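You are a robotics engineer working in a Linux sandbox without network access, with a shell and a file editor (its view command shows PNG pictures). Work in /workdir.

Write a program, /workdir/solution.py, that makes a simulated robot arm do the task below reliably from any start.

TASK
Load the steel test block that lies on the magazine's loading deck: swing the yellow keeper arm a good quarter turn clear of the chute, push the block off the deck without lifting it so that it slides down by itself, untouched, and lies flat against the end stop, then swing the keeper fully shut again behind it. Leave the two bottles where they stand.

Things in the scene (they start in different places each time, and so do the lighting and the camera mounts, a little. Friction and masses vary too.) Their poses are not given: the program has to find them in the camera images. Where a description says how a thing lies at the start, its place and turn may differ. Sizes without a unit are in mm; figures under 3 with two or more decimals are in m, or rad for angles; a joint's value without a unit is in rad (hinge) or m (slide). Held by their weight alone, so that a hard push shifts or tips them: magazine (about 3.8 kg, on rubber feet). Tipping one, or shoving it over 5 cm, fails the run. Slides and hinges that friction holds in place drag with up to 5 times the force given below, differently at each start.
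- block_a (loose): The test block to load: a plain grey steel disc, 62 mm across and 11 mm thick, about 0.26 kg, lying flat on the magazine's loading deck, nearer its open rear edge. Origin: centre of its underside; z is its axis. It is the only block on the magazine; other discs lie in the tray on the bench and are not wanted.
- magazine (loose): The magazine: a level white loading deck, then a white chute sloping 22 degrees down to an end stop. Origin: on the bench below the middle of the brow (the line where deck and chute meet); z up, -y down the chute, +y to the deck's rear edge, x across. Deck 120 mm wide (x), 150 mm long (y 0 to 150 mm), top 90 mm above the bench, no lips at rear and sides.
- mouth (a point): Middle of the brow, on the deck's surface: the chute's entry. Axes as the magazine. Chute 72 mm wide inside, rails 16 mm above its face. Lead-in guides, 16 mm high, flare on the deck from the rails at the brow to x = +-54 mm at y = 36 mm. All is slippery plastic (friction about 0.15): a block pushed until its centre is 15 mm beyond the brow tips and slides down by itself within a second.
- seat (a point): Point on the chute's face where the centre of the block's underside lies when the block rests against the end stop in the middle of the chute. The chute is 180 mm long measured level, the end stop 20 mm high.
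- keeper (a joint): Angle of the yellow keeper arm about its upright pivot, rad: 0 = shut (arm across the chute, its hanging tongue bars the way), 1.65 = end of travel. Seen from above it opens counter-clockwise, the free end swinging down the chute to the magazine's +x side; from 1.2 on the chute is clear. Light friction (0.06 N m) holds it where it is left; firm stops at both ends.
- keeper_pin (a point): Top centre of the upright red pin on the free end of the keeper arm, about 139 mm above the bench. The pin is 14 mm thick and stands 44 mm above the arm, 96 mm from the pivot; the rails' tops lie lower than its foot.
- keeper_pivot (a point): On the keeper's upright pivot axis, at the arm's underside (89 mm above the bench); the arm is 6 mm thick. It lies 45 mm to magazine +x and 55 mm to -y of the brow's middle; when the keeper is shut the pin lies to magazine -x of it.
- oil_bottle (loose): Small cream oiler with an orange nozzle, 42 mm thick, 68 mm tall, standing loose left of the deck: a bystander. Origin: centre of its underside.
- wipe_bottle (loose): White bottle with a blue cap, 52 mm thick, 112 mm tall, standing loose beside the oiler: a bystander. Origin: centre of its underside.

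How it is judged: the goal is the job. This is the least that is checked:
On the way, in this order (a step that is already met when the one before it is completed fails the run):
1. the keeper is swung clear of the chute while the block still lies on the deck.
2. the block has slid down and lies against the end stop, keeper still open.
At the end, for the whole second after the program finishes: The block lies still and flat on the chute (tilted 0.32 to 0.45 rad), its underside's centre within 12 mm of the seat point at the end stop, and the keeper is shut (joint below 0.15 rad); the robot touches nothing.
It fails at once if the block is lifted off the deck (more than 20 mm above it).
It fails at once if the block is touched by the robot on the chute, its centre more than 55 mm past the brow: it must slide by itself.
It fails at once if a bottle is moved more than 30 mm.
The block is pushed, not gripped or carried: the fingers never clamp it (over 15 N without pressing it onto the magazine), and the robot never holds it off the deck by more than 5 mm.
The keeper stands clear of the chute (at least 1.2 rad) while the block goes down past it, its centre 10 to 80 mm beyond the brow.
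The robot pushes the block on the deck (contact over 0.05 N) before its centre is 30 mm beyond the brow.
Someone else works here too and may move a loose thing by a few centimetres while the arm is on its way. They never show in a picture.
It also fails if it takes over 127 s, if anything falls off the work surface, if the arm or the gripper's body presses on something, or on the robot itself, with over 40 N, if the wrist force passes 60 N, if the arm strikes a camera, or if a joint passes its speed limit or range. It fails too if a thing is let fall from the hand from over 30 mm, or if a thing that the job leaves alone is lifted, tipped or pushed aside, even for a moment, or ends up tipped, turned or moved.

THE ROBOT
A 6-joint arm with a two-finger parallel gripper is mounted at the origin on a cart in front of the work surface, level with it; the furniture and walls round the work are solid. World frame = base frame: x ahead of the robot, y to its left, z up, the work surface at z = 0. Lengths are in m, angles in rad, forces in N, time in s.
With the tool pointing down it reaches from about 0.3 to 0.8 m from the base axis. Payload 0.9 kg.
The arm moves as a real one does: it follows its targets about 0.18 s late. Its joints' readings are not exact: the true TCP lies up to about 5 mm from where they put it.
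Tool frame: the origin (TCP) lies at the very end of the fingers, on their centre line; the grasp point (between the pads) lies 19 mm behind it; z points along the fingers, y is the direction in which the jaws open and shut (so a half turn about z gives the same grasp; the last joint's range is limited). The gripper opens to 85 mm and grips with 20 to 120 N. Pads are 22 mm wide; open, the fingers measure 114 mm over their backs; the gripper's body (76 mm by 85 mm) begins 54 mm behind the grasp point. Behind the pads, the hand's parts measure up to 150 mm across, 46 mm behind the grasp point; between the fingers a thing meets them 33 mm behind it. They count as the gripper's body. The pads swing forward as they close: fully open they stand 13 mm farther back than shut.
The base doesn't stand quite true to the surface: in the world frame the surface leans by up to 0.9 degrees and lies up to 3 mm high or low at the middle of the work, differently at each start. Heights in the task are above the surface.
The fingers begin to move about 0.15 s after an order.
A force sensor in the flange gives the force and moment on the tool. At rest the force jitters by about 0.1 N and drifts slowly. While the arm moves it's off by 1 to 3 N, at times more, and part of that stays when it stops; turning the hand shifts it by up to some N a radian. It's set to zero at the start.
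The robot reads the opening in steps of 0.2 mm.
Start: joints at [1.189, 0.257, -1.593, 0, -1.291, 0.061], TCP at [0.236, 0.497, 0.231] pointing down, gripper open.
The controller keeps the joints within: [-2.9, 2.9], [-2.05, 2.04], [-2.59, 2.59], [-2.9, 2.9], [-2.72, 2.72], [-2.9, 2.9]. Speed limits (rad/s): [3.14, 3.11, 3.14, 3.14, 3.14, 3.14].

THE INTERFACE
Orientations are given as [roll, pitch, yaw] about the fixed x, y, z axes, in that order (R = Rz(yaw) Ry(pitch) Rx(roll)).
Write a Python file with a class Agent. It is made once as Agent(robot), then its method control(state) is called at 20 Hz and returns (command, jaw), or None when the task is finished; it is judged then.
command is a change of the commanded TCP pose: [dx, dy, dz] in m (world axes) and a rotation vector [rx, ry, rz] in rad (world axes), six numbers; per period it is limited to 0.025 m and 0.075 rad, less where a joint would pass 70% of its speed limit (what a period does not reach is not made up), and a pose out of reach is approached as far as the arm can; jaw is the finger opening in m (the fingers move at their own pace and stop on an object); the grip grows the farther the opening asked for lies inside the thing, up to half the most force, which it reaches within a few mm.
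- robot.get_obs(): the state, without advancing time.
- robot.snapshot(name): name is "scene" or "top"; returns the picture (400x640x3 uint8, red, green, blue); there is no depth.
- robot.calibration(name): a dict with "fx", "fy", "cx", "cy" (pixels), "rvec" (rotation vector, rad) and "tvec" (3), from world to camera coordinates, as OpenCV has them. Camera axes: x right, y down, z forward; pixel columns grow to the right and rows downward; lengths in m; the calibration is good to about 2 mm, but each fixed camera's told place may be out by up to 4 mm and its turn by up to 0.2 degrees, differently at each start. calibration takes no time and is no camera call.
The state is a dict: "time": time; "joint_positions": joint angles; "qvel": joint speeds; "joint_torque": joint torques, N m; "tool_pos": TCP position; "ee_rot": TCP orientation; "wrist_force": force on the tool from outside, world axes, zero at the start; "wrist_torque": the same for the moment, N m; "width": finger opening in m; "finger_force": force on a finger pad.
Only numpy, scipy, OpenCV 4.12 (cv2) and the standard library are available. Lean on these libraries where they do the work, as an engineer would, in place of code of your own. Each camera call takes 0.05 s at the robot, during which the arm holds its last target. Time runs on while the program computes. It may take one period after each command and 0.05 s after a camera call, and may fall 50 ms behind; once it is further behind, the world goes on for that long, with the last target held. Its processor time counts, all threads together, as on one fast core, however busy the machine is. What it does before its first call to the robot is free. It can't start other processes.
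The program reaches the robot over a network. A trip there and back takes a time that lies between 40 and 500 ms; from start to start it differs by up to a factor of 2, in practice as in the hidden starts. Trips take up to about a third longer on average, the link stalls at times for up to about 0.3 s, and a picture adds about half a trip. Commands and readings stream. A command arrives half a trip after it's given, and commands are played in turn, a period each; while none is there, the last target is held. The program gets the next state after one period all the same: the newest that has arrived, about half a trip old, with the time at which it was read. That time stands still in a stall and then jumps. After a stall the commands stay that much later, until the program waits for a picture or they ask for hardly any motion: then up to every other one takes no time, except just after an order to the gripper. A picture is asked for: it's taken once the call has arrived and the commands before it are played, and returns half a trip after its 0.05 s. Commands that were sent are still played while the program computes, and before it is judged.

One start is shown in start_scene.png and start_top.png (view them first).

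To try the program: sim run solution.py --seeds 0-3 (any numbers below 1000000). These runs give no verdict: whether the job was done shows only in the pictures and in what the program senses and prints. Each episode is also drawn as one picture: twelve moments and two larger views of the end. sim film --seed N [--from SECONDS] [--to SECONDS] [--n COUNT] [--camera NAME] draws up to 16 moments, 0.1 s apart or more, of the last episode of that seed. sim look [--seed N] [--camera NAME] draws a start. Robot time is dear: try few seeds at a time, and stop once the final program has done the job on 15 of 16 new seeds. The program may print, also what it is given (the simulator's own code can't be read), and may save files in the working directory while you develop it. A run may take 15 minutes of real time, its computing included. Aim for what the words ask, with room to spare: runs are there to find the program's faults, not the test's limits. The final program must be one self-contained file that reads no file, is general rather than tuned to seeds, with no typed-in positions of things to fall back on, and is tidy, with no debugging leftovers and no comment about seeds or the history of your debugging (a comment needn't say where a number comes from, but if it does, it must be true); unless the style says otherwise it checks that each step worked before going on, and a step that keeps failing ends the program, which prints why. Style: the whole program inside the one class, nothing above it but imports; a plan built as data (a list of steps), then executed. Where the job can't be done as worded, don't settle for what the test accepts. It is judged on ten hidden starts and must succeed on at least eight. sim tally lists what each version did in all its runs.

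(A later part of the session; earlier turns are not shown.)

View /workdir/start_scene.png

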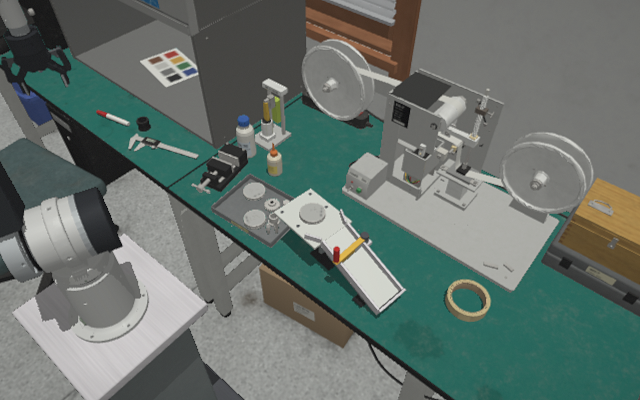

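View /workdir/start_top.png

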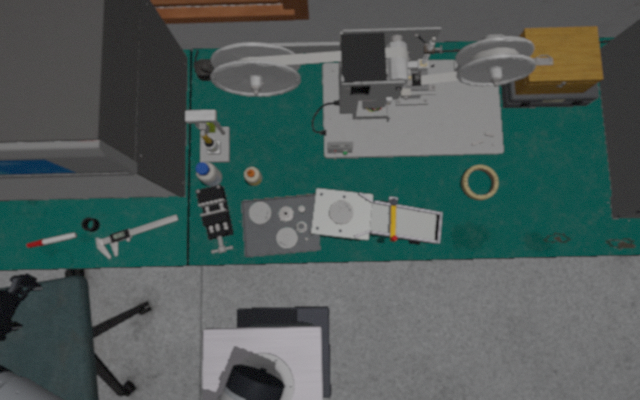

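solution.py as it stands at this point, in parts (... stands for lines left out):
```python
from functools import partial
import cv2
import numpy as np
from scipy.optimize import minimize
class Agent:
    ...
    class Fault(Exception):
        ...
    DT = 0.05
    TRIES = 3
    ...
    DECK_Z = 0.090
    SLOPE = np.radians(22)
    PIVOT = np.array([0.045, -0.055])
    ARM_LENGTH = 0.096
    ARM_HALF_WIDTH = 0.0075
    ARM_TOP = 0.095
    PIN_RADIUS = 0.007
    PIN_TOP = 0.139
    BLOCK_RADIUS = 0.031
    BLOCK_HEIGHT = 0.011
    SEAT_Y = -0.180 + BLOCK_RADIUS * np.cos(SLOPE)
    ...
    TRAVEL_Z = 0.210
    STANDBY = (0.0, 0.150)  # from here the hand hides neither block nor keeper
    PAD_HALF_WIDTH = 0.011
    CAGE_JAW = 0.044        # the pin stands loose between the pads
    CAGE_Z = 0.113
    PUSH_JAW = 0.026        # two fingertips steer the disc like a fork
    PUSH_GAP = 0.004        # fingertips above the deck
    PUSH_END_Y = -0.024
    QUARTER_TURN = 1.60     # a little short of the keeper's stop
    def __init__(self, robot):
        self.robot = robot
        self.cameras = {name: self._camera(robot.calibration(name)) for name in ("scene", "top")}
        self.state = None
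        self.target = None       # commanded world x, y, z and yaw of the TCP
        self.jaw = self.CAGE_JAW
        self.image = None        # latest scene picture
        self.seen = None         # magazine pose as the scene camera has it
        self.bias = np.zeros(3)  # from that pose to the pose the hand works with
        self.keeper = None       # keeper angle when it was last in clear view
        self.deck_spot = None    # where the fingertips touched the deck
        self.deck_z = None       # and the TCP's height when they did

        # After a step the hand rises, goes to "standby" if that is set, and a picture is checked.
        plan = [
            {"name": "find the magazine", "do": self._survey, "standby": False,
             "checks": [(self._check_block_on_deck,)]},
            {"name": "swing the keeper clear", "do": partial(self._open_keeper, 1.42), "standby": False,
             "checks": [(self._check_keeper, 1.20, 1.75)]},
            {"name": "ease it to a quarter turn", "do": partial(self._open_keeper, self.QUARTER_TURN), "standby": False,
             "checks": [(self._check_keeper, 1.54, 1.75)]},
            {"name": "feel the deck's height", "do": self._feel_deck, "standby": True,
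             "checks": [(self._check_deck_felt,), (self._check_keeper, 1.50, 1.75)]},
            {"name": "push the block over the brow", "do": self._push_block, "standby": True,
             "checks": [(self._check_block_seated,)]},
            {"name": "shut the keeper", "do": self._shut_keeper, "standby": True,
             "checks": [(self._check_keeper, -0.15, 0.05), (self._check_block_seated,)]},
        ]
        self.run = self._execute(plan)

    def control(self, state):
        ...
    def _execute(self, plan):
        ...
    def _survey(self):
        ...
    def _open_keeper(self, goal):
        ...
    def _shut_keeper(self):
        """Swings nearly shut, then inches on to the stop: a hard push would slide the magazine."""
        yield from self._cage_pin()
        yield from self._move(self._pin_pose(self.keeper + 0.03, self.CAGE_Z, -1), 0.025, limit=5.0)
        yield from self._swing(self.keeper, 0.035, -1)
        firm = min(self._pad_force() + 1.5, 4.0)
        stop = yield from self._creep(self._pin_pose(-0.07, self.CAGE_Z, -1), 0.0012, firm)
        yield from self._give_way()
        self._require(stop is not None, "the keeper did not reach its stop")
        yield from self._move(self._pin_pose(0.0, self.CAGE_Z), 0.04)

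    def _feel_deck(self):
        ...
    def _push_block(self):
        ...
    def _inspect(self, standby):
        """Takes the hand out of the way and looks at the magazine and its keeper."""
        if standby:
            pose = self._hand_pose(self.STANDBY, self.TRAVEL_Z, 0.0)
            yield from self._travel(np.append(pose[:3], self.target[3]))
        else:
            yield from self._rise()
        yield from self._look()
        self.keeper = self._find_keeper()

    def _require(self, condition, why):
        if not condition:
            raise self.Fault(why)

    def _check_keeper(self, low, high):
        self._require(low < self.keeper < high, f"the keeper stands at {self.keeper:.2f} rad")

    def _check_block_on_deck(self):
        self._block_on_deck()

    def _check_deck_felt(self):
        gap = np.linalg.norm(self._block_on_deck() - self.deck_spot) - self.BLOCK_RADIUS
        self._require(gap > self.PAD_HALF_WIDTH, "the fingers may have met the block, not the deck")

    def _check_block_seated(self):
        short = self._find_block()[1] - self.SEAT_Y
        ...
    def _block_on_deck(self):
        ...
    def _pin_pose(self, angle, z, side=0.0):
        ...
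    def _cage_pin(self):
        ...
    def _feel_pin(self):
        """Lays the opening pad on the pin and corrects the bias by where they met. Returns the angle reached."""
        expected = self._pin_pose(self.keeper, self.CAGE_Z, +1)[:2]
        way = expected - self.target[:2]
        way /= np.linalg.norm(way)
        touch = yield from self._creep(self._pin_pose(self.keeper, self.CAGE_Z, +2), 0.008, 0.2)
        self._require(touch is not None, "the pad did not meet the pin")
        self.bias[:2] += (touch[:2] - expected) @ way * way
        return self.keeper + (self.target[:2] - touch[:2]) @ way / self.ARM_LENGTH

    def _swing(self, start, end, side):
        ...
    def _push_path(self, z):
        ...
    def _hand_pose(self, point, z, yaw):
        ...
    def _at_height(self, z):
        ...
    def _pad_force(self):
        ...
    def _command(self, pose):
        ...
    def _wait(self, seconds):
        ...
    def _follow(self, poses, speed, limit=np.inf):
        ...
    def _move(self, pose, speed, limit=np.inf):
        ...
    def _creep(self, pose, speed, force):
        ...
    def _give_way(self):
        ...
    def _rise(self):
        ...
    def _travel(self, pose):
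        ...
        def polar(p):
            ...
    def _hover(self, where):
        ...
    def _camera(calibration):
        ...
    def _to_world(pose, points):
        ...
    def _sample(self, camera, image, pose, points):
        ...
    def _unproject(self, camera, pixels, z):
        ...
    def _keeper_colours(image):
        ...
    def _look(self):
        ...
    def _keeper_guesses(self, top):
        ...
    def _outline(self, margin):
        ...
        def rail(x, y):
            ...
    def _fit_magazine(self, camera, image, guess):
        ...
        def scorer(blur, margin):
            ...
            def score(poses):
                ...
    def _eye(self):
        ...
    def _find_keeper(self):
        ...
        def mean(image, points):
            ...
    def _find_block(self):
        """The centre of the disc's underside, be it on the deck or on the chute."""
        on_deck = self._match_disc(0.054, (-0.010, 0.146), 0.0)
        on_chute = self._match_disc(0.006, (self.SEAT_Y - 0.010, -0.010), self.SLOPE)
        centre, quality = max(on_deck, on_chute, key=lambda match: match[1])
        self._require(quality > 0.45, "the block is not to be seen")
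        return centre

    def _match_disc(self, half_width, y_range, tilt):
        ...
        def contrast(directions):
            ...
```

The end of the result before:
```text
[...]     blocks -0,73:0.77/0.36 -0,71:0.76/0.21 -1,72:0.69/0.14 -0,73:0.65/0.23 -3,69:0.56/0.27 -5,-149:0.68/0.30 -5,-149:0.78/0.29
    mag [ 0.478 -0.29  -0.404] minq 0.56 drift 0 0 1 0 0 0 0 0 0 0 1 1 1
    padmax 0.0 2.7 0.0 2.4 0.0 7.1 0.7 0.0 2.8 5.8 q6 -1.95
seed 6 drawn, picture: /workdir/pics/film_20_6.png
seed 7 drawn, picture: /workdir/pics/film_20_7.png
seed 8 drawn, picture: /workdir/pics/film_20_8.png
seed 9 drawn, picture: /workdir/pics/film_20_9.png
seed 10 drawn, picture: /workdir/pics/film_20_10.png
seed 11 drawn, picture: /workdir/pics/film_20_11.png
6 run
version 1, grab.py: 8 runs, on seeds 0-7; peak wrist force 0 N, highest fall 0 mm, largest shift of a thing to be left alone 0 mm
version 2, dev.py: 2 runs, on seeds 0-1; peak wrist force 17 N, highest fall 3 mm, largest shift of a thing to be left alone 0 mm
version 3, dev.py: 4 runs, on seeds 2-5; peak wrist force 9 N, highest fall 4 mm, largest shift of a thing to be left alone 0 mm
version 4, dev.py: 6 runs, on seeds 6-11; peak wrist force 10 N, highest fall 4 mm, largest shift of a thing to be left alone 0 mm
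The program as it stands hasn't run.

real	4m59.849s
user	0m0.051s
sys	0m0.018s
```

```bash
cd /workdir; python3 - <<'E'
s=open('solution.py').read()
def sub(a,b):
    global s
    assert a in s,a
    s=s.replace(a,b)
sub('''        self.bias[:2] += (touch[:2] - expected) @ way * way
''','''        axes = self._to_world(np.array([0, 0, self.seen[2]]), np.eye(3))[:2, :2]
        axis = axes[np.abs(axes @ way).argmax()]  # one axis at a time, so that a touch does not undo the other
        self.bias[:2] += axis * ((touch[:2] - expected) @ way) / (axis @ way)
''')
sub('quality > 0.45, "the block','quality > 0.40, "the block')
sub('self._pin_pose(-0.07,','self._pin_pose(-0.08,')
open('solution.py','w').write(s)
import pickle,glob,cv2,numpy as np
T=[]
for f in sorted(glob.glob('log/*.pkl')):
    d=pickle.load(open(f,'rb'));a,b=d['looks'][0]['img'],d['looks'][-2]['img']
    g=lambda i:cv2.cvtColor(i[80:340,180:500],cv2.COLOR_RGB2GRAY)
    T.append(cv2.resize(np.dstack([g(a),g(a),g(b)]),None,fx=1.5,fy=1.5))
cv2.imwrite('l.png',np.vstack([np.hstack(T[i:i+4]) for i in range(0,12,4)]))
E
cat > fake.txt <<'E'

_B2 = Agent
class Agent(_B2):
    """Stale beliefs, as if things had been moved on the way; and the block really shoved aside."""
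    def _cage_pin(s):
        s.n=getattr(s,'n',0)+1
        if s.n in (1,3): s.seen=s.seen+np.array([0.03,-0.025,0.1])*(1 if s.n==1 else -1)
        yield from super()._cage_pin()
    def _push_block(s):
        if not hasattr(s,'sh'):
            s.sh=1; b=s._block_on_deck(); sg=1 if s.cal['top']['tvec'][1]>0.49 else -1
            d=np.array([sg*0.028,0.112])-b; n=np.linalg.norm(d); d/=n; yaw=np.arctan2(d[1],d[0]); z=s.deck_z+.004
            old=s.image
            yield from s._travel(s._hand_pose(b-d*.052,z+.02,yaw))
            yield from s._move(s._hand_pose(b-d*.052,z,yaw),.02,2)
            yield from s._move(s._hand_pose(b+d*(n-.039),z,yaw),.025,5)
            yield from s._move(s._hand_pose(b+d*(n-.045),z,yaw),.025,5)
        yield from super()._push_block()
E
cat solution.py wrap.txt fake.txt > dev.py; sim run dev.py --seeds 0-1
```

View /workdir/l.png

```text
seed 0: ran (115.02 s, 1.85 s of it while the program computed)
  peaks (forces smoothed over 0.04 s; joint_speed as a share of its limit): {'wrist_N': 9.2, 'joint_speed': 0.28}
  printed:
      1.9 s  done: find the magazine
     26.1 s  done: swing the keeper clear
     39.9 s  done: ease it to a quarter turn
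     53.8 s  done: feel the deck's height
     86.9 s  done: push the block over the brow
    113.4 s  done: shut the keeper
    The block is loaded and the keeper is shut.
    log/50.3743.pkl keeper 0.065 1.429 1.600 1.599 1.600 -0.010 deck 0.09391805237325887 [2.9s 11.6] pin [-1.  -3.2] [2.4s 16.2] pin [-1.1  0.4] [3.7s 15.9] [4.5s 6.2]
    blocks -9,87:0.83/0.30 -8,87:0.81/0.17 -9,87:0.75/0.18 30,114:0.65/0.18 28,111:0.69/0.18 28,111:0.68/0.19 -3,-150:0.84/0.36 -3,-150:0.84/0.28
    mag [ 0.461 -0.261 -0.309] minq 0.46 drift 0 0 1 0 1 1 0 0 1 1 0 0 1 1 1 1
    padmax 0.0 1.6 1.5 1.4 9.0 0.5 0.7 0.7 1.6 5.9 q6 -2.02
seed 1: ran (115.12 s, 1.74 s of it while the program computed)
  peaks (forces smoothed over 0.04 s; joint_speed as a share of its limit): {'wrist_N': 8.42, 'joint_speed': 0.3}
  printed:
      1.7 s  done: find the magazine
     25.9 s  done: swing the keeper clear
     40.0 s  done: ease it to a quarter turn
     54.1 s  done: feel the deck's height
     87.1 s  done: push the block over the brow
    113.5 s  done: shut the keeper
    The block is loaded and the keeper is shut.
    log/47.6279.pkl keeper 0.008 1.393 1.609 1.612 1.611 -0.030 deck 0.09319017361100482 [2.9s 11.2] pin [-1.  -3.7] [2.7s 12.6] pin [ 2.4 -0.6] [3.9s 15.2] [4.6s 6.0]
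    blocks 10,95:0.80/0.25 10,96:0.78/0.39 10,96:0.80/0.24 -27,112:0.60/0.23 -27,112:0.67/0.23 -4,-148:0.71/0.27 -3,-148:0.74/0.22
    mag [ 0.492 -0.302 -0.257] minq 0.56 drift 0 0 0 0 1 1 0 1 0 0 0 0 1 1 1 1
    padmax 0.0 0.9 0.8 0.8 8.2 0.4 0.6 0.6 0.9 5.2 q6 -2.83
seed 0 drawn, picture: /workdir/pics/film_22_0.png
seed 1 drawn, picture: /workdir/pics/film_22_1.png
2 run
```

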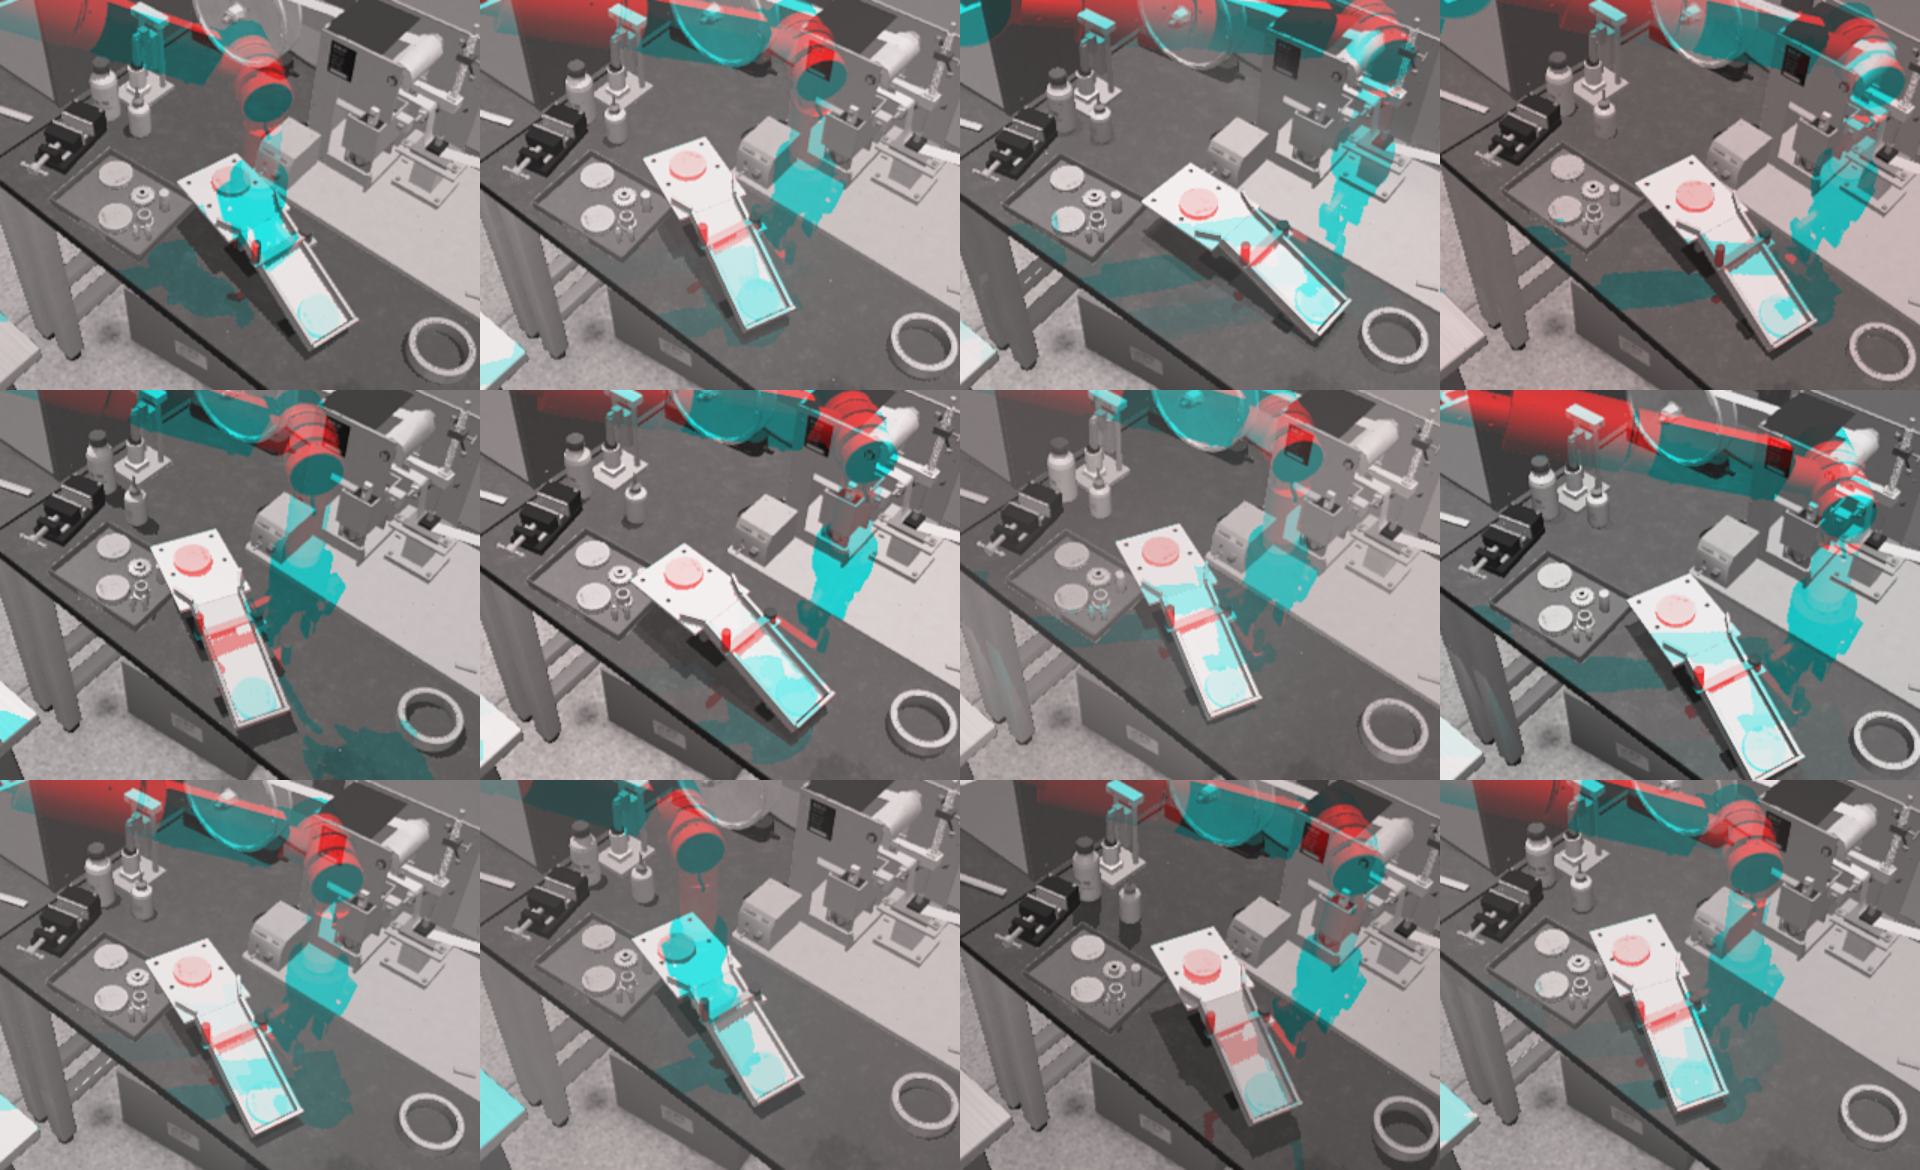

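```bash
cd /workdir; python3 - <<'E'
s=open('solution.py').read()
s=s.replace('''    def _check_block_on_deck(self):
        self._block_on_deck()

''','').replace('self._check_block_on_deck,','self._block_on_deck,')
s=s.replace('''        """Takes the hand out of the way''','''        """Takes the hand out of the way''')
open('solution.py','w').write(s)
E
cat solution.py; awk 'length>120' solution.py; sim run solution.py --seeds 100-107 | grep -v 'done:'
```

```text
from functools import partial

import cv2
import numpy as np
from scipy.optimize import minimize


class Agent:
    """Opens the keeper, pushes the block over the brow and shuts the keeper.

    Points are in the magazine's frame unless they are called world. A magazine
    pose is (x, y, yaw) in the world. Motions are generators that yield one
    command a period.
    """

    class Fault(Exception):
        """An attempt at a step went wrong."""

    DT = 0.05
    TRIES = 3

    # Magazine, keeper and block.
    DECK_Z = 0.090
    SLOPE = np.radians(22)
    PIVOT = np.array([0.045, -0.055])
    ARM_LENGTH = 0.096
    ARM_HALF_WIDTH = 0.0075
    ARM_TOP = 0.095
    PIN_RADIUS = 0.007
    PIN_TOP = 0.139
    BLOCK_RADIUS = 0.031
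    BLOCK_HEIGHT = 0.011
    SEAT_Y = -0.180 + BLOCK_RADIUS * np.cos(SLOPE)

    # How the hand works.
    TRAVEL_Z = 0.210
    STANDBY = (0.0, 0.150)  # from here the hand hides neither block nor keeper
    PAD_HALF_WIDTH = 0.011
    CAGE_JAW = 0.044        # the pin stands loose between the pads
    CAGE_Z = 0.113
    PUSH_JAW = 0.026        # two fingertips steer the disc like a fork
    PUSH_GAP = 0.004        # fingertips above the deck
    PUSH_END_Y = -0.024
    QUARTER_TURN = 1.60     # a little short of the keeper's stop

    def __init__(self, robot):
        self.robot = robot
        self.cameras = {name: self._camera(robot.calibration(name)) for name in ("scene", "top")}
        self.state = None
        self.target = None       # commanded world x, y, z and yaw of the TCP
        self.jaw = self.CAGE_JAW
        self.image = None        # latest scene picture
        self.seen = None         # magazine pose as the scene camera has it
        self.bias = np.zeros(3)  # from that pose to the pose the hand works with
        self.keeper = None       # keeper angle when it was last in clear view
        self.deck_spot = None    # where the fingertips touched the deck
        self.deck_z = None       # and the TCP's height when they did

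        # After a step the hand rises, goes to "standby" if that is set, and a picture is checked.
        plan = [
            {"name": "find the magazine", "do": self._survey, "standby": False,
             "checks": [(self._block_on_deck,)]},
            {"name": "swing the keeper clear", "do": partial(self._open_keeper, 1.42), "standby": False,
             "checks": [(self._check_keeper, 1.20, 1.75)]},
            {"name": "ease it to a quarter turn", "do": partial(self._open_keeper, self.QUARTER_TURN), "standby": False,
             "checks": [(self._check_keeper, 1.54, 1.75)]},
            {"name": "feel the deck's height", "do": self._feel_deck, "standby": True,
             "checks": [(self._check_deck_felt,), (self._check_keeper, 1.50, 1.75)]},
            {"name": "push the block over the brow", "do": self._push_block, "standby": True,
             "checks": [(self._check_block_seated,)]},
            {"name": "shut the keeper", "do": self._shut_keeper, "standby": True,
             "checks": [(self._check_keeper, -0.15, 0.05), (self._check_block_seated,)]},
        ]
        self.run = self._execute(plan)

    def control(self, state):
        self.state = state
        if self.target is None:
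            self.target = np.append(state["tool_pos"], state["ee_rot"][2])
        command = next(self.run, None)
        return None if command is None else (command, self.jaw)

    def _execute(self, plan):
        for step in plan:
            for attempt in range(self.TRIES):
                try:
                    if attempt and self.keeper is not None:
                        yield from self._inspect(standby=True)
                    yield from step["do"]()
                    yield from self._inspect(step["standby"])
                    for check, *arguments in step["checks"]:
                        check(*arguments)
                    print(f"{self.state['time']:5.1f} s  done: {step['name']}")
                    break
                except self.Fault as fault:
                    print(f"{self.state['time']:5.1f} s  try {attempt + 1} to {step['name']}: {fault}")
            else:
                yield from self._rise()
                print(f"Stopped: could not {step['name']}.")
                return
        print("The block is loaded and the keeper is shut.")

    # ------------------------------------------------------------------ steps

    def _survey(self):
        """Finds the magazine with both cameras while the arm hides nothing."""
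        top = self.robot.snapshot("top")
        fits = [self._fit_magazine("top", top, guess) for guess in self._keeper_guesses(top)]
        pose, quality = max(fits, key=lambda fit: fit[1], default=(None, 0.0))
        self._require(quality > 0.45, "no magazine in the top picture")
        self.seen, quality = self._fit_magazine("scene", self.robot.snapshot("scene"), pose)
        mismatch = pose - self.seen
        self._require(quality > 0.45 and np.hypot(*mismatch[:2]) < 0.02, "the cameras disagree about the magazine")
        self.bias = 0.6 * mismatch
        yield from self._wait(0.1)

    def _open_keeper(self, goal):
        if self.keeper > goal - 0.03:
            return
        yield from self._cage_pin()
        reached = yield from self._feel_pin()
        yield from self._swing(reached, goal, +1)
        yield from self._move(self._pin_pose(goal, self.CAGE_Z), 0.04)

    def _shut_keeper(self):
        """Swings nearly shut, then inches on to the stop: a hard push would slide the magazine."""
        yield from self._cage_pin()
        yield from self._move(self._pin_pose(self.keeper + 0.03, self.CAGE_Z, -1), 0.025, limit=5.0)
        yield from self._swing(self.keeper, 0.035, -1)
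        firm = min(self._pad_force() + 1.5, 4.0)
        stop = yield from self._creep(self._pin_pose(-0.08, self.CAGE_Z, -1), 0.0012, firm)
        yield from self._give_way()
        self._require(stop is not None, "the keeper did not reach its stop")
        yield from self._move(self._pin_pose(0.0, self.CAGE_Z), 0.04)

    def _feel_deck(self):
        """Touches the deck behind the block, or before it if there is no room behind."""
        block_y = self._block_on_deck()[1]
        clear = self.BLOCK_RADIUS + self.PAD_HALF_WIDTH + 0.012
        self.deck_spot = np.array([0.0, block_y + clear if block_y < 0.090 else block_y - clear])
        self.jaw = self.PUSH_JAW
        yield from self._hover(lambda: self._hand_pose(self.deck_spot, self.DECK_Z + 0.032, np.pi / 2))
        yield from self._move(self._at_height(self.DECK_Z + 0.013), 0.02, limit=1.0)
        touch = yield from self._creep(self._at_height(self.DECK_Z - 0.012), 0.003, 0.3)
        yield from self._give_way()
        self._require(touch is not None, "the fingers found no deck")
        self.deck_z = touch[2]
        yield from self._move(self._at_height(self.deck_z + 0.004), 0.01)

    def _push_block(self):
        self.jaw = self.PUSH_JAW
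        height = self.deck_z + self.PUSH_GAP
        self._check_keeper(1.50, 1.75)
        yield from self._hover(lambda: self._push_path(self.deck_z + 0.022)[0])
        yield from self._move(self._push_path(height)[0], 0.012, limit=1.0)
        yield from self._look()
        path = self._push_path(height)
        self._require(np.linalg.norm(path[0][:3] - self.target[:3]) < 0.008, "the block has been moved")
        yield from self._follow(path, 0.025, limit=5.0)

    # ----------------------------------------------------------------- checks

    def _inspect(self, standby):
        """Takes the hand out of the way and looks at the magazine and its keeper."""
        if standby:
            pose = self._hand_pose(self.STANDBY, self.TRAVEL_Z, 0.0)
            yield from self._travel(np.append(pose[:3], self.target[3]))
        else:
            yield from self._rise()
        yield from self._look()
        self.keeper = self._find_keeper()

    def _require(self, condition, why):
        if not condition:
            raise self.Fault(why)

    def _check_keeper(self, low, high):
        self._require(low < self.keeper < high, f"the keeper stands at {self.keeper:.2f} rad")

    def _check_deck_felt(self):
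        gap = np.linalg.norm(self._block_on_deck() - self.deck_spot) - self.BLOCK_RADIUS
        self._require(gap > self.PAD_HALF_WIDTH, "the fingers may have met the block, not the deck")

    def _check_block_seated(self):
        short = self._find_block()[1] - self.SEAT_Y
        self._require(short < 0.010, f"the block is {1000 * short:.0f} mm short of its seat")

    def _block_on_deck(self):
        centre = self._find_block()
        self._require(centre[1] > -0.012, "the block is not on the deck")
        return centre

    # ------------------------------------------------------- keeper and block

    def _pin_pose(self, angle, z, side=0.0):
        """Hand pose astride the pin; with side +1 or -1 a pad bears on it, opening or shutting."""
        radial = -np.array([np.cos(angle), np.sin(angle)])
        tangent = np.array([-radial[1], radial[0]])
        play = self.CAGE_JAW / 2 - self.PIN_RADIUS
        return self._hand_pose(self.PIVOT + self.ARM_LENGTH * radial + side * play * tangent, z, angle)

    def _cage_pin(self):
        self.jaw = self.CAGE_JAW
        yield from self._hover(lambda: self._pin_pose(self.keeper, self.PIN_TOP + 0.016))
        yield from self._move(self._pin_pose(self.keeper, self.CAGE_Z), 0.018, limit=1.0)

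    def _feel_pin(self):
        """Lays the opening pad on the pin and corrects the bias by where they met. Returns the angle reached."""
        expected = self._pin_pose(self.keeper, self.CAGE_Z, +1)[:2]
        way = expected - self.target[:2]
        way /= np.linalg.norm(way)
        touch = yield from self._creep(self._pin_pose(self.keeper, self.CAGE_Z, +2), 0.008, 0.2)
        self._require(touch is not None, "the pad did not meet the pin")
        axes = self._to_world(np.array([0, 0, self.seen[2]]), np.eye(3))[:2, :2]
        axis = axes[np.abs(axes @ way).argmax()]  # one axis at a time, so that a touch does not undo the other
        self.bias[:2] += axis * ((touch[:2] - expected) @ way) / (axis @ way)
        return self.keeper + (self.target[:2] - touch[:2]) @ way / self.ARM_LENGTH

    def _swing(self, start, end, side):
        """Drives the pin along its arc, slowly over the last stretch."""
        if side * (end - start) > 0:
            angles = np.linspace(start, end, 40)
            arc = [self._pin_pose(angle, self.CAGE_Z, side) for angle in angles]
            yield from self._follow(arc, np.clip(0.12 * np.abs(end - angles), 0.008, 0.045), limit=6.0)

    def _push_path(self, z):
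        """Hand poses that steer the block onto the chute's centre line and over the brow."""
        start = self._block_on_deck()
        end = np.array([0.0, self.PUSH_END_Y])
        bend = np.array([0.0, max(start[1] - max(0.6 * start[1], 1.5 * abs(start[0]), 0.008), end[1] + 0.004)])
        t = np.linspace(0, 1, 25)[:, None]
        centres = (1 - t) ** 2 * start + 2 * t * (1 - t) * bend + t ** 2 * end
        backs = (1 - t) * (start - bend) + t * (bend - end)
        backs /= np.linalg.norm(backs, axis=1, keepdims=True)
        reach = np.sqrt(self.BLOCK_RADIUS ** 2 - (self.PUSH_JAW / 2) ** 2) + self.PAD_HALF_WIDTH
        points = np.vstack([start + (reach + 0.015) * backs[0], centres + reach * backs])
        backs = np.vstack([backs[0], backs])
        return [self._hand_pose(p, z, np.arctan2(b[1], b[0])) for p, b in zip(points, backs)]

    # ----------------------------------------------------------------- motion

    def _hand_pose(self, point, z, yaw):
        pose = self.seen + self.bias
        return np.append(self._to_world(pose, np.append(point, z)), pose[2] + yaw)

    def _at_height(self, z):
        return np.array([*self.target[:2], z, self.target[3]])

    def _pad_force(self):
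        """Force on both pads together; unlike the wrist's, it does not drift."""
        return 2 * self.state["finger_force"]

    def _command(self, pose):
        step = pose - self.target
        self.target = np.array(pose)
        return np.array([*step[:3], 0.0, 0.0, step[3]])

    def _wait(self, seconds):
        for _ in range(round(seconds / self.DT)):
            yield np.zeros(6)

    def _follow(self, poses, speed, limit=np.inf):
        """Runs through the poses and comes to rest; a pad force over the limit or a jolt at the wrist is a fault."""
        path = np.vstack([self.target, poses])
        steps = np.diff(path, axis=0)
        spans = np.maximum(np.linalg.norm(steps[:, :3], axis=1) / speed, np.abs(steps[:, 3]) / 0.9)
        clock = np.append(0.0, np.cumsum(spans + 1e-9))
        rate = np.convolve(np.ones(int(clock[-1] / self.DT) + 1), np.hanning(int(4 + 40 * np.max(speed))))
        times = np.cumsum(rate) / rate.sum() * clock[-1]
        rest = self.state["wrist_force"]
        for index, t in enumerate(np.pad(times, (0, 40), "edge")):
            yield self._command(np.array([np.interp(t, clock, axis) for axis in path.T]))
            pad, wrist = self._pad_force(), np.linalg.norm(self.state["wrist_force"] - rest)
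            if pad > limit or wrist > 25.0:
                yield from self._give_way()
                raise self.Fault(f"the hand met something (pads {pad:.1f} N, wrist {wrist:.1f} N)")
            near = np.linalg.norm(self.state["tool_pos"] - self.target[:3]) < 0.0015
            if index > len(times) + 8 and near and np.abs(self.state["qvel"]).max() < 0.012:
                return

    def _move(self, pose, speed, limit=np.inf):
        yield from self._follow([pose], speed, limit)

    def _creep(self, pose, speed, force):
        """Inches towards the pose until the pads feel the force. Returns where that was, or None."""
        start = self.target
        length = np.linalg.norm(pose[:3] - start[:3])
        way = (pose[:3] - start[:3]) / length
        origin = self.state["tool_pos"]
        done, waited = 0.0, 0.0
        while waited < 1.2:
            if self._pad_force() > force:
                return np.array(self.state["tool_pos"])
            lead = done - (self.state["tool_pos"] - origin) @ way  # grows when the link stalls
            step = np.clip(min(length - done, 0.0005 + 0.6 * speed - lead), 0.0, speed * self.DT)
            waited = 0.0 if step > 1e-6 else waited + self.DT
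            done += step
            yield self._command(start + (pose - start) * done / length)
        return None

    def _give_way(self):
        """Takes the target back to where the hand was last read."""
        pose = np.append(self.state["tool_pos"], self.target[3])
        for between in np.linspace(self.target, pose, 2 + int(np.linalg.norm(pose - self.target) / 0.01))[1:]:
            yield self._command(between)

    def _rise(self):
        if self.target[2] < self.TRAVEL_Z:
            yield from self._move(self._at_height(self.TRAVEL_Z), 0.10)

    def _travel(self, pose):
        """Goes up, round the base clear of the things on the bench, and down to the pose."""
        def polar(p):
            return [np.hypot(p[0], p[1]), np.arctan2(p[1], p[0]), max(p[2], self.TRAVEL_Z), p[3]]

        radius, bearing, z, yaw = np.linspace(polar(self.target), polar(pose), 20).T
        radius -= 0.06 * abs(bearing[-1] - bearing[0]) * np.sin(np.linspace(0, np.pi, 20))
        over = np.column_stack([radius * np.cos(bearing), radius * np.sin(bearing), z, yaw])
        yield from self._follow(np.vstack([over, pose]), np.array([0.10] + [0.25] * 19 + [0.08]))

    def _hover(self, where):
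        """Goes to the pose that where() gives, until a fresh picture confirms it: things may get moved."""
        for _ in range(4):
            yield from self._travel(where())
            yield from self._look()
            if np.linalg.norm(where()[:3] - self.target[:3]) < 0.005:
                return
        raise self.Fault("things keep moving")

    # ----------------------------------------------------------------- vision

    @staticmethod
    def _camera(calibration):
        """The 3 x 4 projection matrix."""
        c = calibration
        inner = np.array([[c["fx"], 0, c["cx"]], [0, c["fy"], c["cy"]], [0, 0, 1]])
        rotation = cv2.Rodrigues(np.asarray(c["rvec"], float))[0]
        return inner @ np.column_stack([rotation, c["tvec"]])

    @staticmethod
    def _to_world(pose, points):
        x, y, yaw = np.moveaxis(pose, -1, 0)
        px, py, pz = np.moveaxis(points, -1, 0)
        c, s = np.cos(yaw), np.sin(yaw)
        return np.stack(np.broadcast_arrays(x + c * px - s * py, y + s * px + c * py, pz), -1)

    def _sample(self, camera, image, pose, points):
        """Values of a float image at a table (rows x columns x 3) of magazine points."""
        world = self._to_world(pose, points).astype(np.float32)
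        pixels = cv2.perspectiveTransform(world, self.cameras[camera])
        return cv2.remap(image, pixels, None, cv2.INTER_LINEAR, borderMode=cv2.BORDER_REPLICATE)

    def _unproject(self, camera, pixels, z):
        p = self.cameras[camera]
        plane = np.column_stack([p[:, 0], p[:, 1], p[:, 2] * z + p[:, 3]])
        return cv2.perspectiveTransform(np.array(pixels, float).reshape(1, -1, 2), np.linalg.inv(plane))[0]

    @staticmethod
    def _keeper_colours(image):
        """How yellow and how red each pixel is, from 0 to 1."""
        r, g, b = cv2.split(image.astype(np.float32))
        yellow = (np.minimum(r, g) - b) / (r + 20)
        red = (r - np.maximum(g, b)) / (r + 20)
        return np.clip(2 * yellow - 0.2, 0, 1), np.clip(2 * red - 0.4, 0, 1)

    def _look(self):
        """Takes a scene picture, and a new magazine pose from it if the magazine has moved."""
        self.image = self.robot.snapshot("scene")
        pose, quality = self._fit_magazine("scene", self.image, self.seen)
        yield from self._wait(0.1)
        self._require(quality > 0.33, "the magazine is not to be seen")
        if np.linalg.norm((pose - self.seen) * [1, 1, 0.15]) > 0.003:
            self.seen = pose

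    def _keeper_guesses(self, top):
        """Rough magazine poses: one for each yellow bar that has a red spot at one end."""
        yellow, red = self._keeper_colours(top)
        pins = cv2.connectedComponentsWithStats((red > 0.4).astype(np.uint8))[3][1:]
        count, labels = cv2.connectedComponents((yellow > 0.5).astype(np.uint8))
        if not len(pins):
            return
        pins = self._unproject("top", pins, self.PIN_TOP)
        for label in np.flatnonzero(np.bincount(labels.ravel(), minlength=count) > 40)[1:]:
            bar = self._unproject("top", np.argwhere(labels == label)[:, ::-1], self.ARM_TOP).mean(axis=0)
            for pin in pins[np.abs(np.linalg.norm(pins - bar, axis=1) - self.ARM_LENGTH / 2) < 0.02]:
                yaw = np.arctan2(*(bar - pin)[::-1])
                shut_pin = np.append(self.PIVOT - [self.ARM_LENGTH, 0], 0)
                yield np.append(pin - self._to_world(np.array([0, 0, yaw]), shut_pin)[:2], yaw)

    def _outline(self, margin):
        """Pairs of points, light and dark, a margin either side of the magazine's edges."""
        def rail(x, y):
            return x, y, self.DECK_Z + y * np.tan(self.SLOPE) + 0.016 / np.cos(self.SLOPE)

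        z = self.DECK_Z
        edges = [((-0.054, 0.150, z), (0.054, 0.150, z), (0, 1, 0), 16),
                 ((-0.036, -0.194, 0.040), (0.036, -0.194, 0.040), (0, -1, 0), 12)]
        for side in (-1, 1):
            edges += [((side * 0.060, 0.045, z), (side * 0.060, 0.144, z), (side, 0, 0), 14),
                      ((side * 0.050, 0.0, z), (side * 0.057, 0.0, z), (0, -1, 0), 3),
                      (rail(side * 0.042, -0.075), rail(side * 0.042, -0.180), (side, 0, 0), 14)]
        light, dark = [], []
        for a, b, outward, count in edges:
            line = np.linspace(a, b, count)
            light.append(line - margin * np.array(outward))
            dark.append(line + margin * np.array(outward))
        around = np.array([[1, 0, 0], [-1, 0, 0], [0, 1, 0], [0, -1, 0]])
        for screw in [(x, y, z) for x in (-0.045, 0.045) for y in (0.075, 0.135)]:
            light.append(screw + 0.007 * around)
            dark.append(screw + 0.0 * around)
        return np.vstack(light), np.vstack(dark)

    def _fit_magazine(self, camera, image, guess):
        """Fits the white outline near a guessed pose. Returns the pose and a quality from 0 to 1."""
        white = image.min(axis=2).astype(np.float32)

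        def scorer(blur, margin):
            smooth = cv2.GaussianBlur(white, (0, 0), blur)
            points = np.stack(self._outline(margin)).reshape(1, -1, 3)

            def score(poses):
                values = self._sample(camera, smooth, poses.reshape(-1, 1, 3), points)
                light, dark = np.split(values, 2, axis=1)
                return np.tanh(3 * (light - dark) / (light + dark + 40)).mean(axis=1)
            return score

        shifts = np.linspace(-0.06, 0.06, 21)
        grid = guess + np.stack(np.meshgrid(shifts, shifts, np.linspace(-0.24, 0.24, 11)), -1).reshape(-1, 3)
        pose = grid[scorer(1.5, 0.007)(grid).argmax()]
        for blur, margin in ((1.2, 0.005), (0.7, 0.003)):
            score = scorer(blur, margin)
            simplex = np.vstack([pose, pose + np.diag([margin, margin, 6 * margin])])
            fit = minimize(lambda p: -score(p)[0], pose, method="Nelder-Mead",
                           options={"initial_simplex": simplex, "xatol": 1e-4, "fatol": 1e-3})
            pose = fit.x
        return pose, scorer(0.7, 0.005)(pose)[0]

    def _eye(self):
        """Where the scene camera stands (x, y), seen from the magazine."""
        camera = self.cameras["scene"]
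        centre = -np.linalg.solve(camera[:, :3], camera[:, 3])
        return self._to_world(np.array([0, 0, -self.seen[2]]), centre - [*self.seen[:2], 0])[:2]

    def _find_keeper(self):
        """The keeper's angle: roughly from its colours, finely from the arm's edge that faces away from the camera."""
        angles = np.arange(-0.2, 1.85, 0.004)
        radial = -np.column_stack([np.cos(angles), np.sin(angles), 0 * angles])[:, None]
        tangent = np.cross([0, 0, 1], radial)
        pivot = np.append(self.PIVOT, self.ARM_TOP)
        middle = pivot + np.linspace(0.035, 0.075, 20)[:, None] * radial
        pin = pivot + self.ARM_LENGTH * radial + np.outer(np.linspace(0.01, 0.04, 10), [0, 0, 1])

        def mean(image, points):
            return self._sample("scene", image, self.seen, points).mean(axis=1)

        yellow, red = self._keeper_colours(self.image)
        rough = mean(yellow, middle) + mean(red, pin)
        best = rough.argmax()
        self._require(rough[best] > 0.7, "the keeper is not to be seen")
        away = tangent * np.sign(tangent[best, 0, :2] @ (self.PIVOT - self._eye()))
        warm = self.image[..., 0].astype(np.float32) - self.image[..., 2]
        inside, outside = (mean(warm, middle + (self.ARM_HALF_WIDTH + d) * away) for d in (-0.002, 0.002))
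        edge = (inside - outside) * (np.abs(angles - angles[best]) < 0.2)
        return np.average(angles, weights=np.clip(edge - 0.5 * edge.max(), 0, None) + 1e-9)

    def _find_block(self):
        """The centre of the disc's underside, be it on the deck or on the chute."""
        on_deck = self._match_disc(0.054, (-0.010, 0.146), 0.0)
        on_chute = self._match_disc(0.006, (self.SEAT_Y - 0.010, -0.010), self.SLOPE)
        centre, quality = max(on_deck, on_chute, key=lambda match: match[1])
        self._require(quality > 0.40, "the block is not to be seen")
        return centre

    def _match_disc(self, half_width, y_range, tilt):
        """The place on a face where edges best run along the disc's rims, and a quality from 0 to 1."""
        turn = np.linspace(0, 2 * np.pi, 48, endpoint=False)
        ring = np.column_stack([np.cos(turn), np.sin(turn), 0 * turn])
        if tilt:  # leave out the parts that the rails and the end stop would pass for
            upper, lower = ring[(np.abs(ring[:, 0]) < 0.88) & (ring[:, 1] > -0.85)], ring[:0]
        else:     # the lower rim shows on the side that faces the camera
            eye = self._eye()
            upper, lower = ring, ring[ring[:, :2] @ eye > 0.3 * np.linalg.norm(eye)]
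        outward = np.vstack([upper, lower])
        rims = self.BLOCK_RADIUS * outward
        rims[:len(upper), 2] = self.BLOCK_HEIGHT

        grid = np.meshgrid(np.arange(-half_width, half_width + 1e-4, 0.0015), np.arange(*y_range, 0.0015))
        x, y = (axis.ravel() for axis in grid)
        centres = np.column_stack([x, y, self.DECK_Z + y * np.tan(tilt)])
        rotation = cv2.Rodrigues(np.array([tilt, 0.0, 0.0]))[0]
        image = np.log(cv2.GaussianBlur(self.image.astype(np.float32), (0, 0), 0.6) + 10)

        def contrast(directions):
            a, b = (self._sample("scene", image, self.seen, centres[:, None] + (rims + d * directions) @ rotation.T)
                    for d in (-0.002, 0.002))
            return np.square(a - b).sum(axis=2)

        across, along = contrast(outward), contrast(np.cross([0, 0, 1], outward))
        score = ((across - 2 * along) / (across + 2 * along + 0.03 ** 2)).mean(axis=1)
        close = np.linalg.norm(centres - centres[score.argmax()], axis=1) < 0.006
        weights = np.exp(12 * (score[close] - score.max()))
        return np.average(centres[close, :2], axis=0, weights=weights), score.max()
seed 100: ran (91.42 s, 1.3 s of it while the program computed)
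  peaks (forces smoothed over 0.04 s; joint_speed as a share of its limit): {'wrist_N': 6.07, 'joint_speed': 0.22}
  printed:
    The block is loaded and the keeper is shut.
seed 101: ran (90.7 s, 1.06 s of it while the program computed)
  peaks (forces smoothed over 0.04 s; joint_speed as a share of its limit): {'wrist_N': 8.11, 'joint_speed': 0.19}
  printed:
    The block is loaded and the keeper is shut.
seed 102: ran (93.4 s, 0.7 s of it while the program computed)
  peaks (forces smoothed over 0.04 s; joint_speed as a share of its limit): {'wrist_N': 8.73, 'joint_speed': 0.18}
  printed:
    The block is loaded and the keeper is shut.
seed 103: ran (95.3 s, 1.02 s of it while the program computed)
  peaks (forces smoothed over 0.04 s; joint_speed as a share of its limit): {'wrist_N': 10.61, 'joint_speed': 0.23}
  printed:
    The block is loaded and the keeper is shut.
seed 104: ran (90.51 s, 0.61 s of it while the program computed)
  peaks (forces smoothed over 0.04 s; joint_speed as a share of its limit): {'wrist_N': 7.37, 'joint_speed': 0.19}
  printed:
    The block is loaded and the keeper is shut.
seed 105: ran (91.14 s, 1.2 s of it while the program computed)
  peaks (forces smoothed over 0.04 s; joint_speed as a share of its limit): {'wrist_N': 10.65, 'joint_speed': 0.19}
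  printed:
    The block is loaded and the keeper is shut.
seed 106: ran (97.77 s, 2.1 s of it while the program computed)
  peaks (forces smoothed over 0.04 s; joint_speed as a share of its limit): {'wrist_N': 7.42, 'joint_speed': 0.22}
  printed:
     61.5 s  try 1 to push the block over the brow: the hand met something (pads 6.2 N, wrist 6.3 N)
     75.3 s  try 2 to push the block over the brow: the block has been moved
     94.3 s  try 3 to push the block over the brow: things keep moving
    Stopped: could not push the block over the brow.
seed 107: ran (88.83 s, 1.52 s of it while the program computed)
  peaks (forces smoothed over 0.04 s; joint_speed as a share of its limit): {'wrist_N': 7.73, 'joint_speed': 0.19}
  printed:
    The block is loaded and the keeper is shut.
seed 100 drawn, picture: /workdir/pics/film_30_100.png
seed 101 drawn, picture: /workdir/pics/film_30_101.png
seed 102 drawn, picture: /workdir/pics/film_30_102.png
seed 103 drawn, picture: /workdir/pics/film_30_103.png
seed 104 drawn, picture: /workdir/pics/film_30_104.png
seed 105 drawn, picture: /workdir/pics/film_30_105.png
seed 106 drawn, picture: /workdir/pics/film_30_106.png
seed 107 drawn, picture: /workdir/pics/film_30_107.png
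8 run
```

```bash
cd /workdir; sim film --seed 106 --from 50 --to 66 --n 16 --camera scene; cat solution.py wrap.txt > dev.py; sim run dev.py --seeds 106
```

View /workdir/pics/film_30_106.png

```text
picture: /workdir/pics/part_0_106.png
seed 106: ran (88.86 s, 2.16 s of it while the program computed)
  peaks (forces smoothed over 0.04 s; joint_speed as a share of its limit): {'wrist_N': 7.32, 'joint_speed': 0.22}
  printed:
      1.9 s  done: find the magazine
     25.4 s  done: swing the keeper clear
     37.6 s  done: ease it to a quarter turn
     51.9 s  done: feel the deck's height
     62.0 s  try 1 to push the block over the brow: the hand met something (pads 5.6 N, wrist 5.9 N)
     71.7 s  try 2 to push the block over the brow: the block has been moved
     85.3 s  try 3 to push the block over the brow: the block is not to be seen
    Stopped: could not push the block over the brow.
    log/49.9242.pkl keeper 0.083 1.482 1.598 1.597 1.597 1.586 deck 0.0915727131399732 [2.6s 12.6] pin [-0.5 -2.3] [1.6s 20.7] pin [-5.6  1.2] [4.4s 13.6]
    blocks 13,77:0.79/0.35 16,75:0.65/0.13 14,82:0.77/0.10 14,82:0.75/0.11 16,79:0.73/0.11 2,7:0.55/0.17 1,7:0.50/0.20 -4,5:0.51/0.22 2,7:0.53/0.19 0,6:0.49/0.19 0,6:0.43/0.21 1,6:0.40/0.15
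    mag [ 0.5   -0.318 -0.204] minq 0.49 drift 0 0 10 10 9 9 10 10 10 10 10 10 10 1 10 10 10 10
    padmax 0.0 0.9 1.1 1.0 0.0 7.1 0.9 6.9 0.0 0.0 q6 -2.10
seed 106 drawn, picture: /workdir/pics/film_31_106.png
1 run
```

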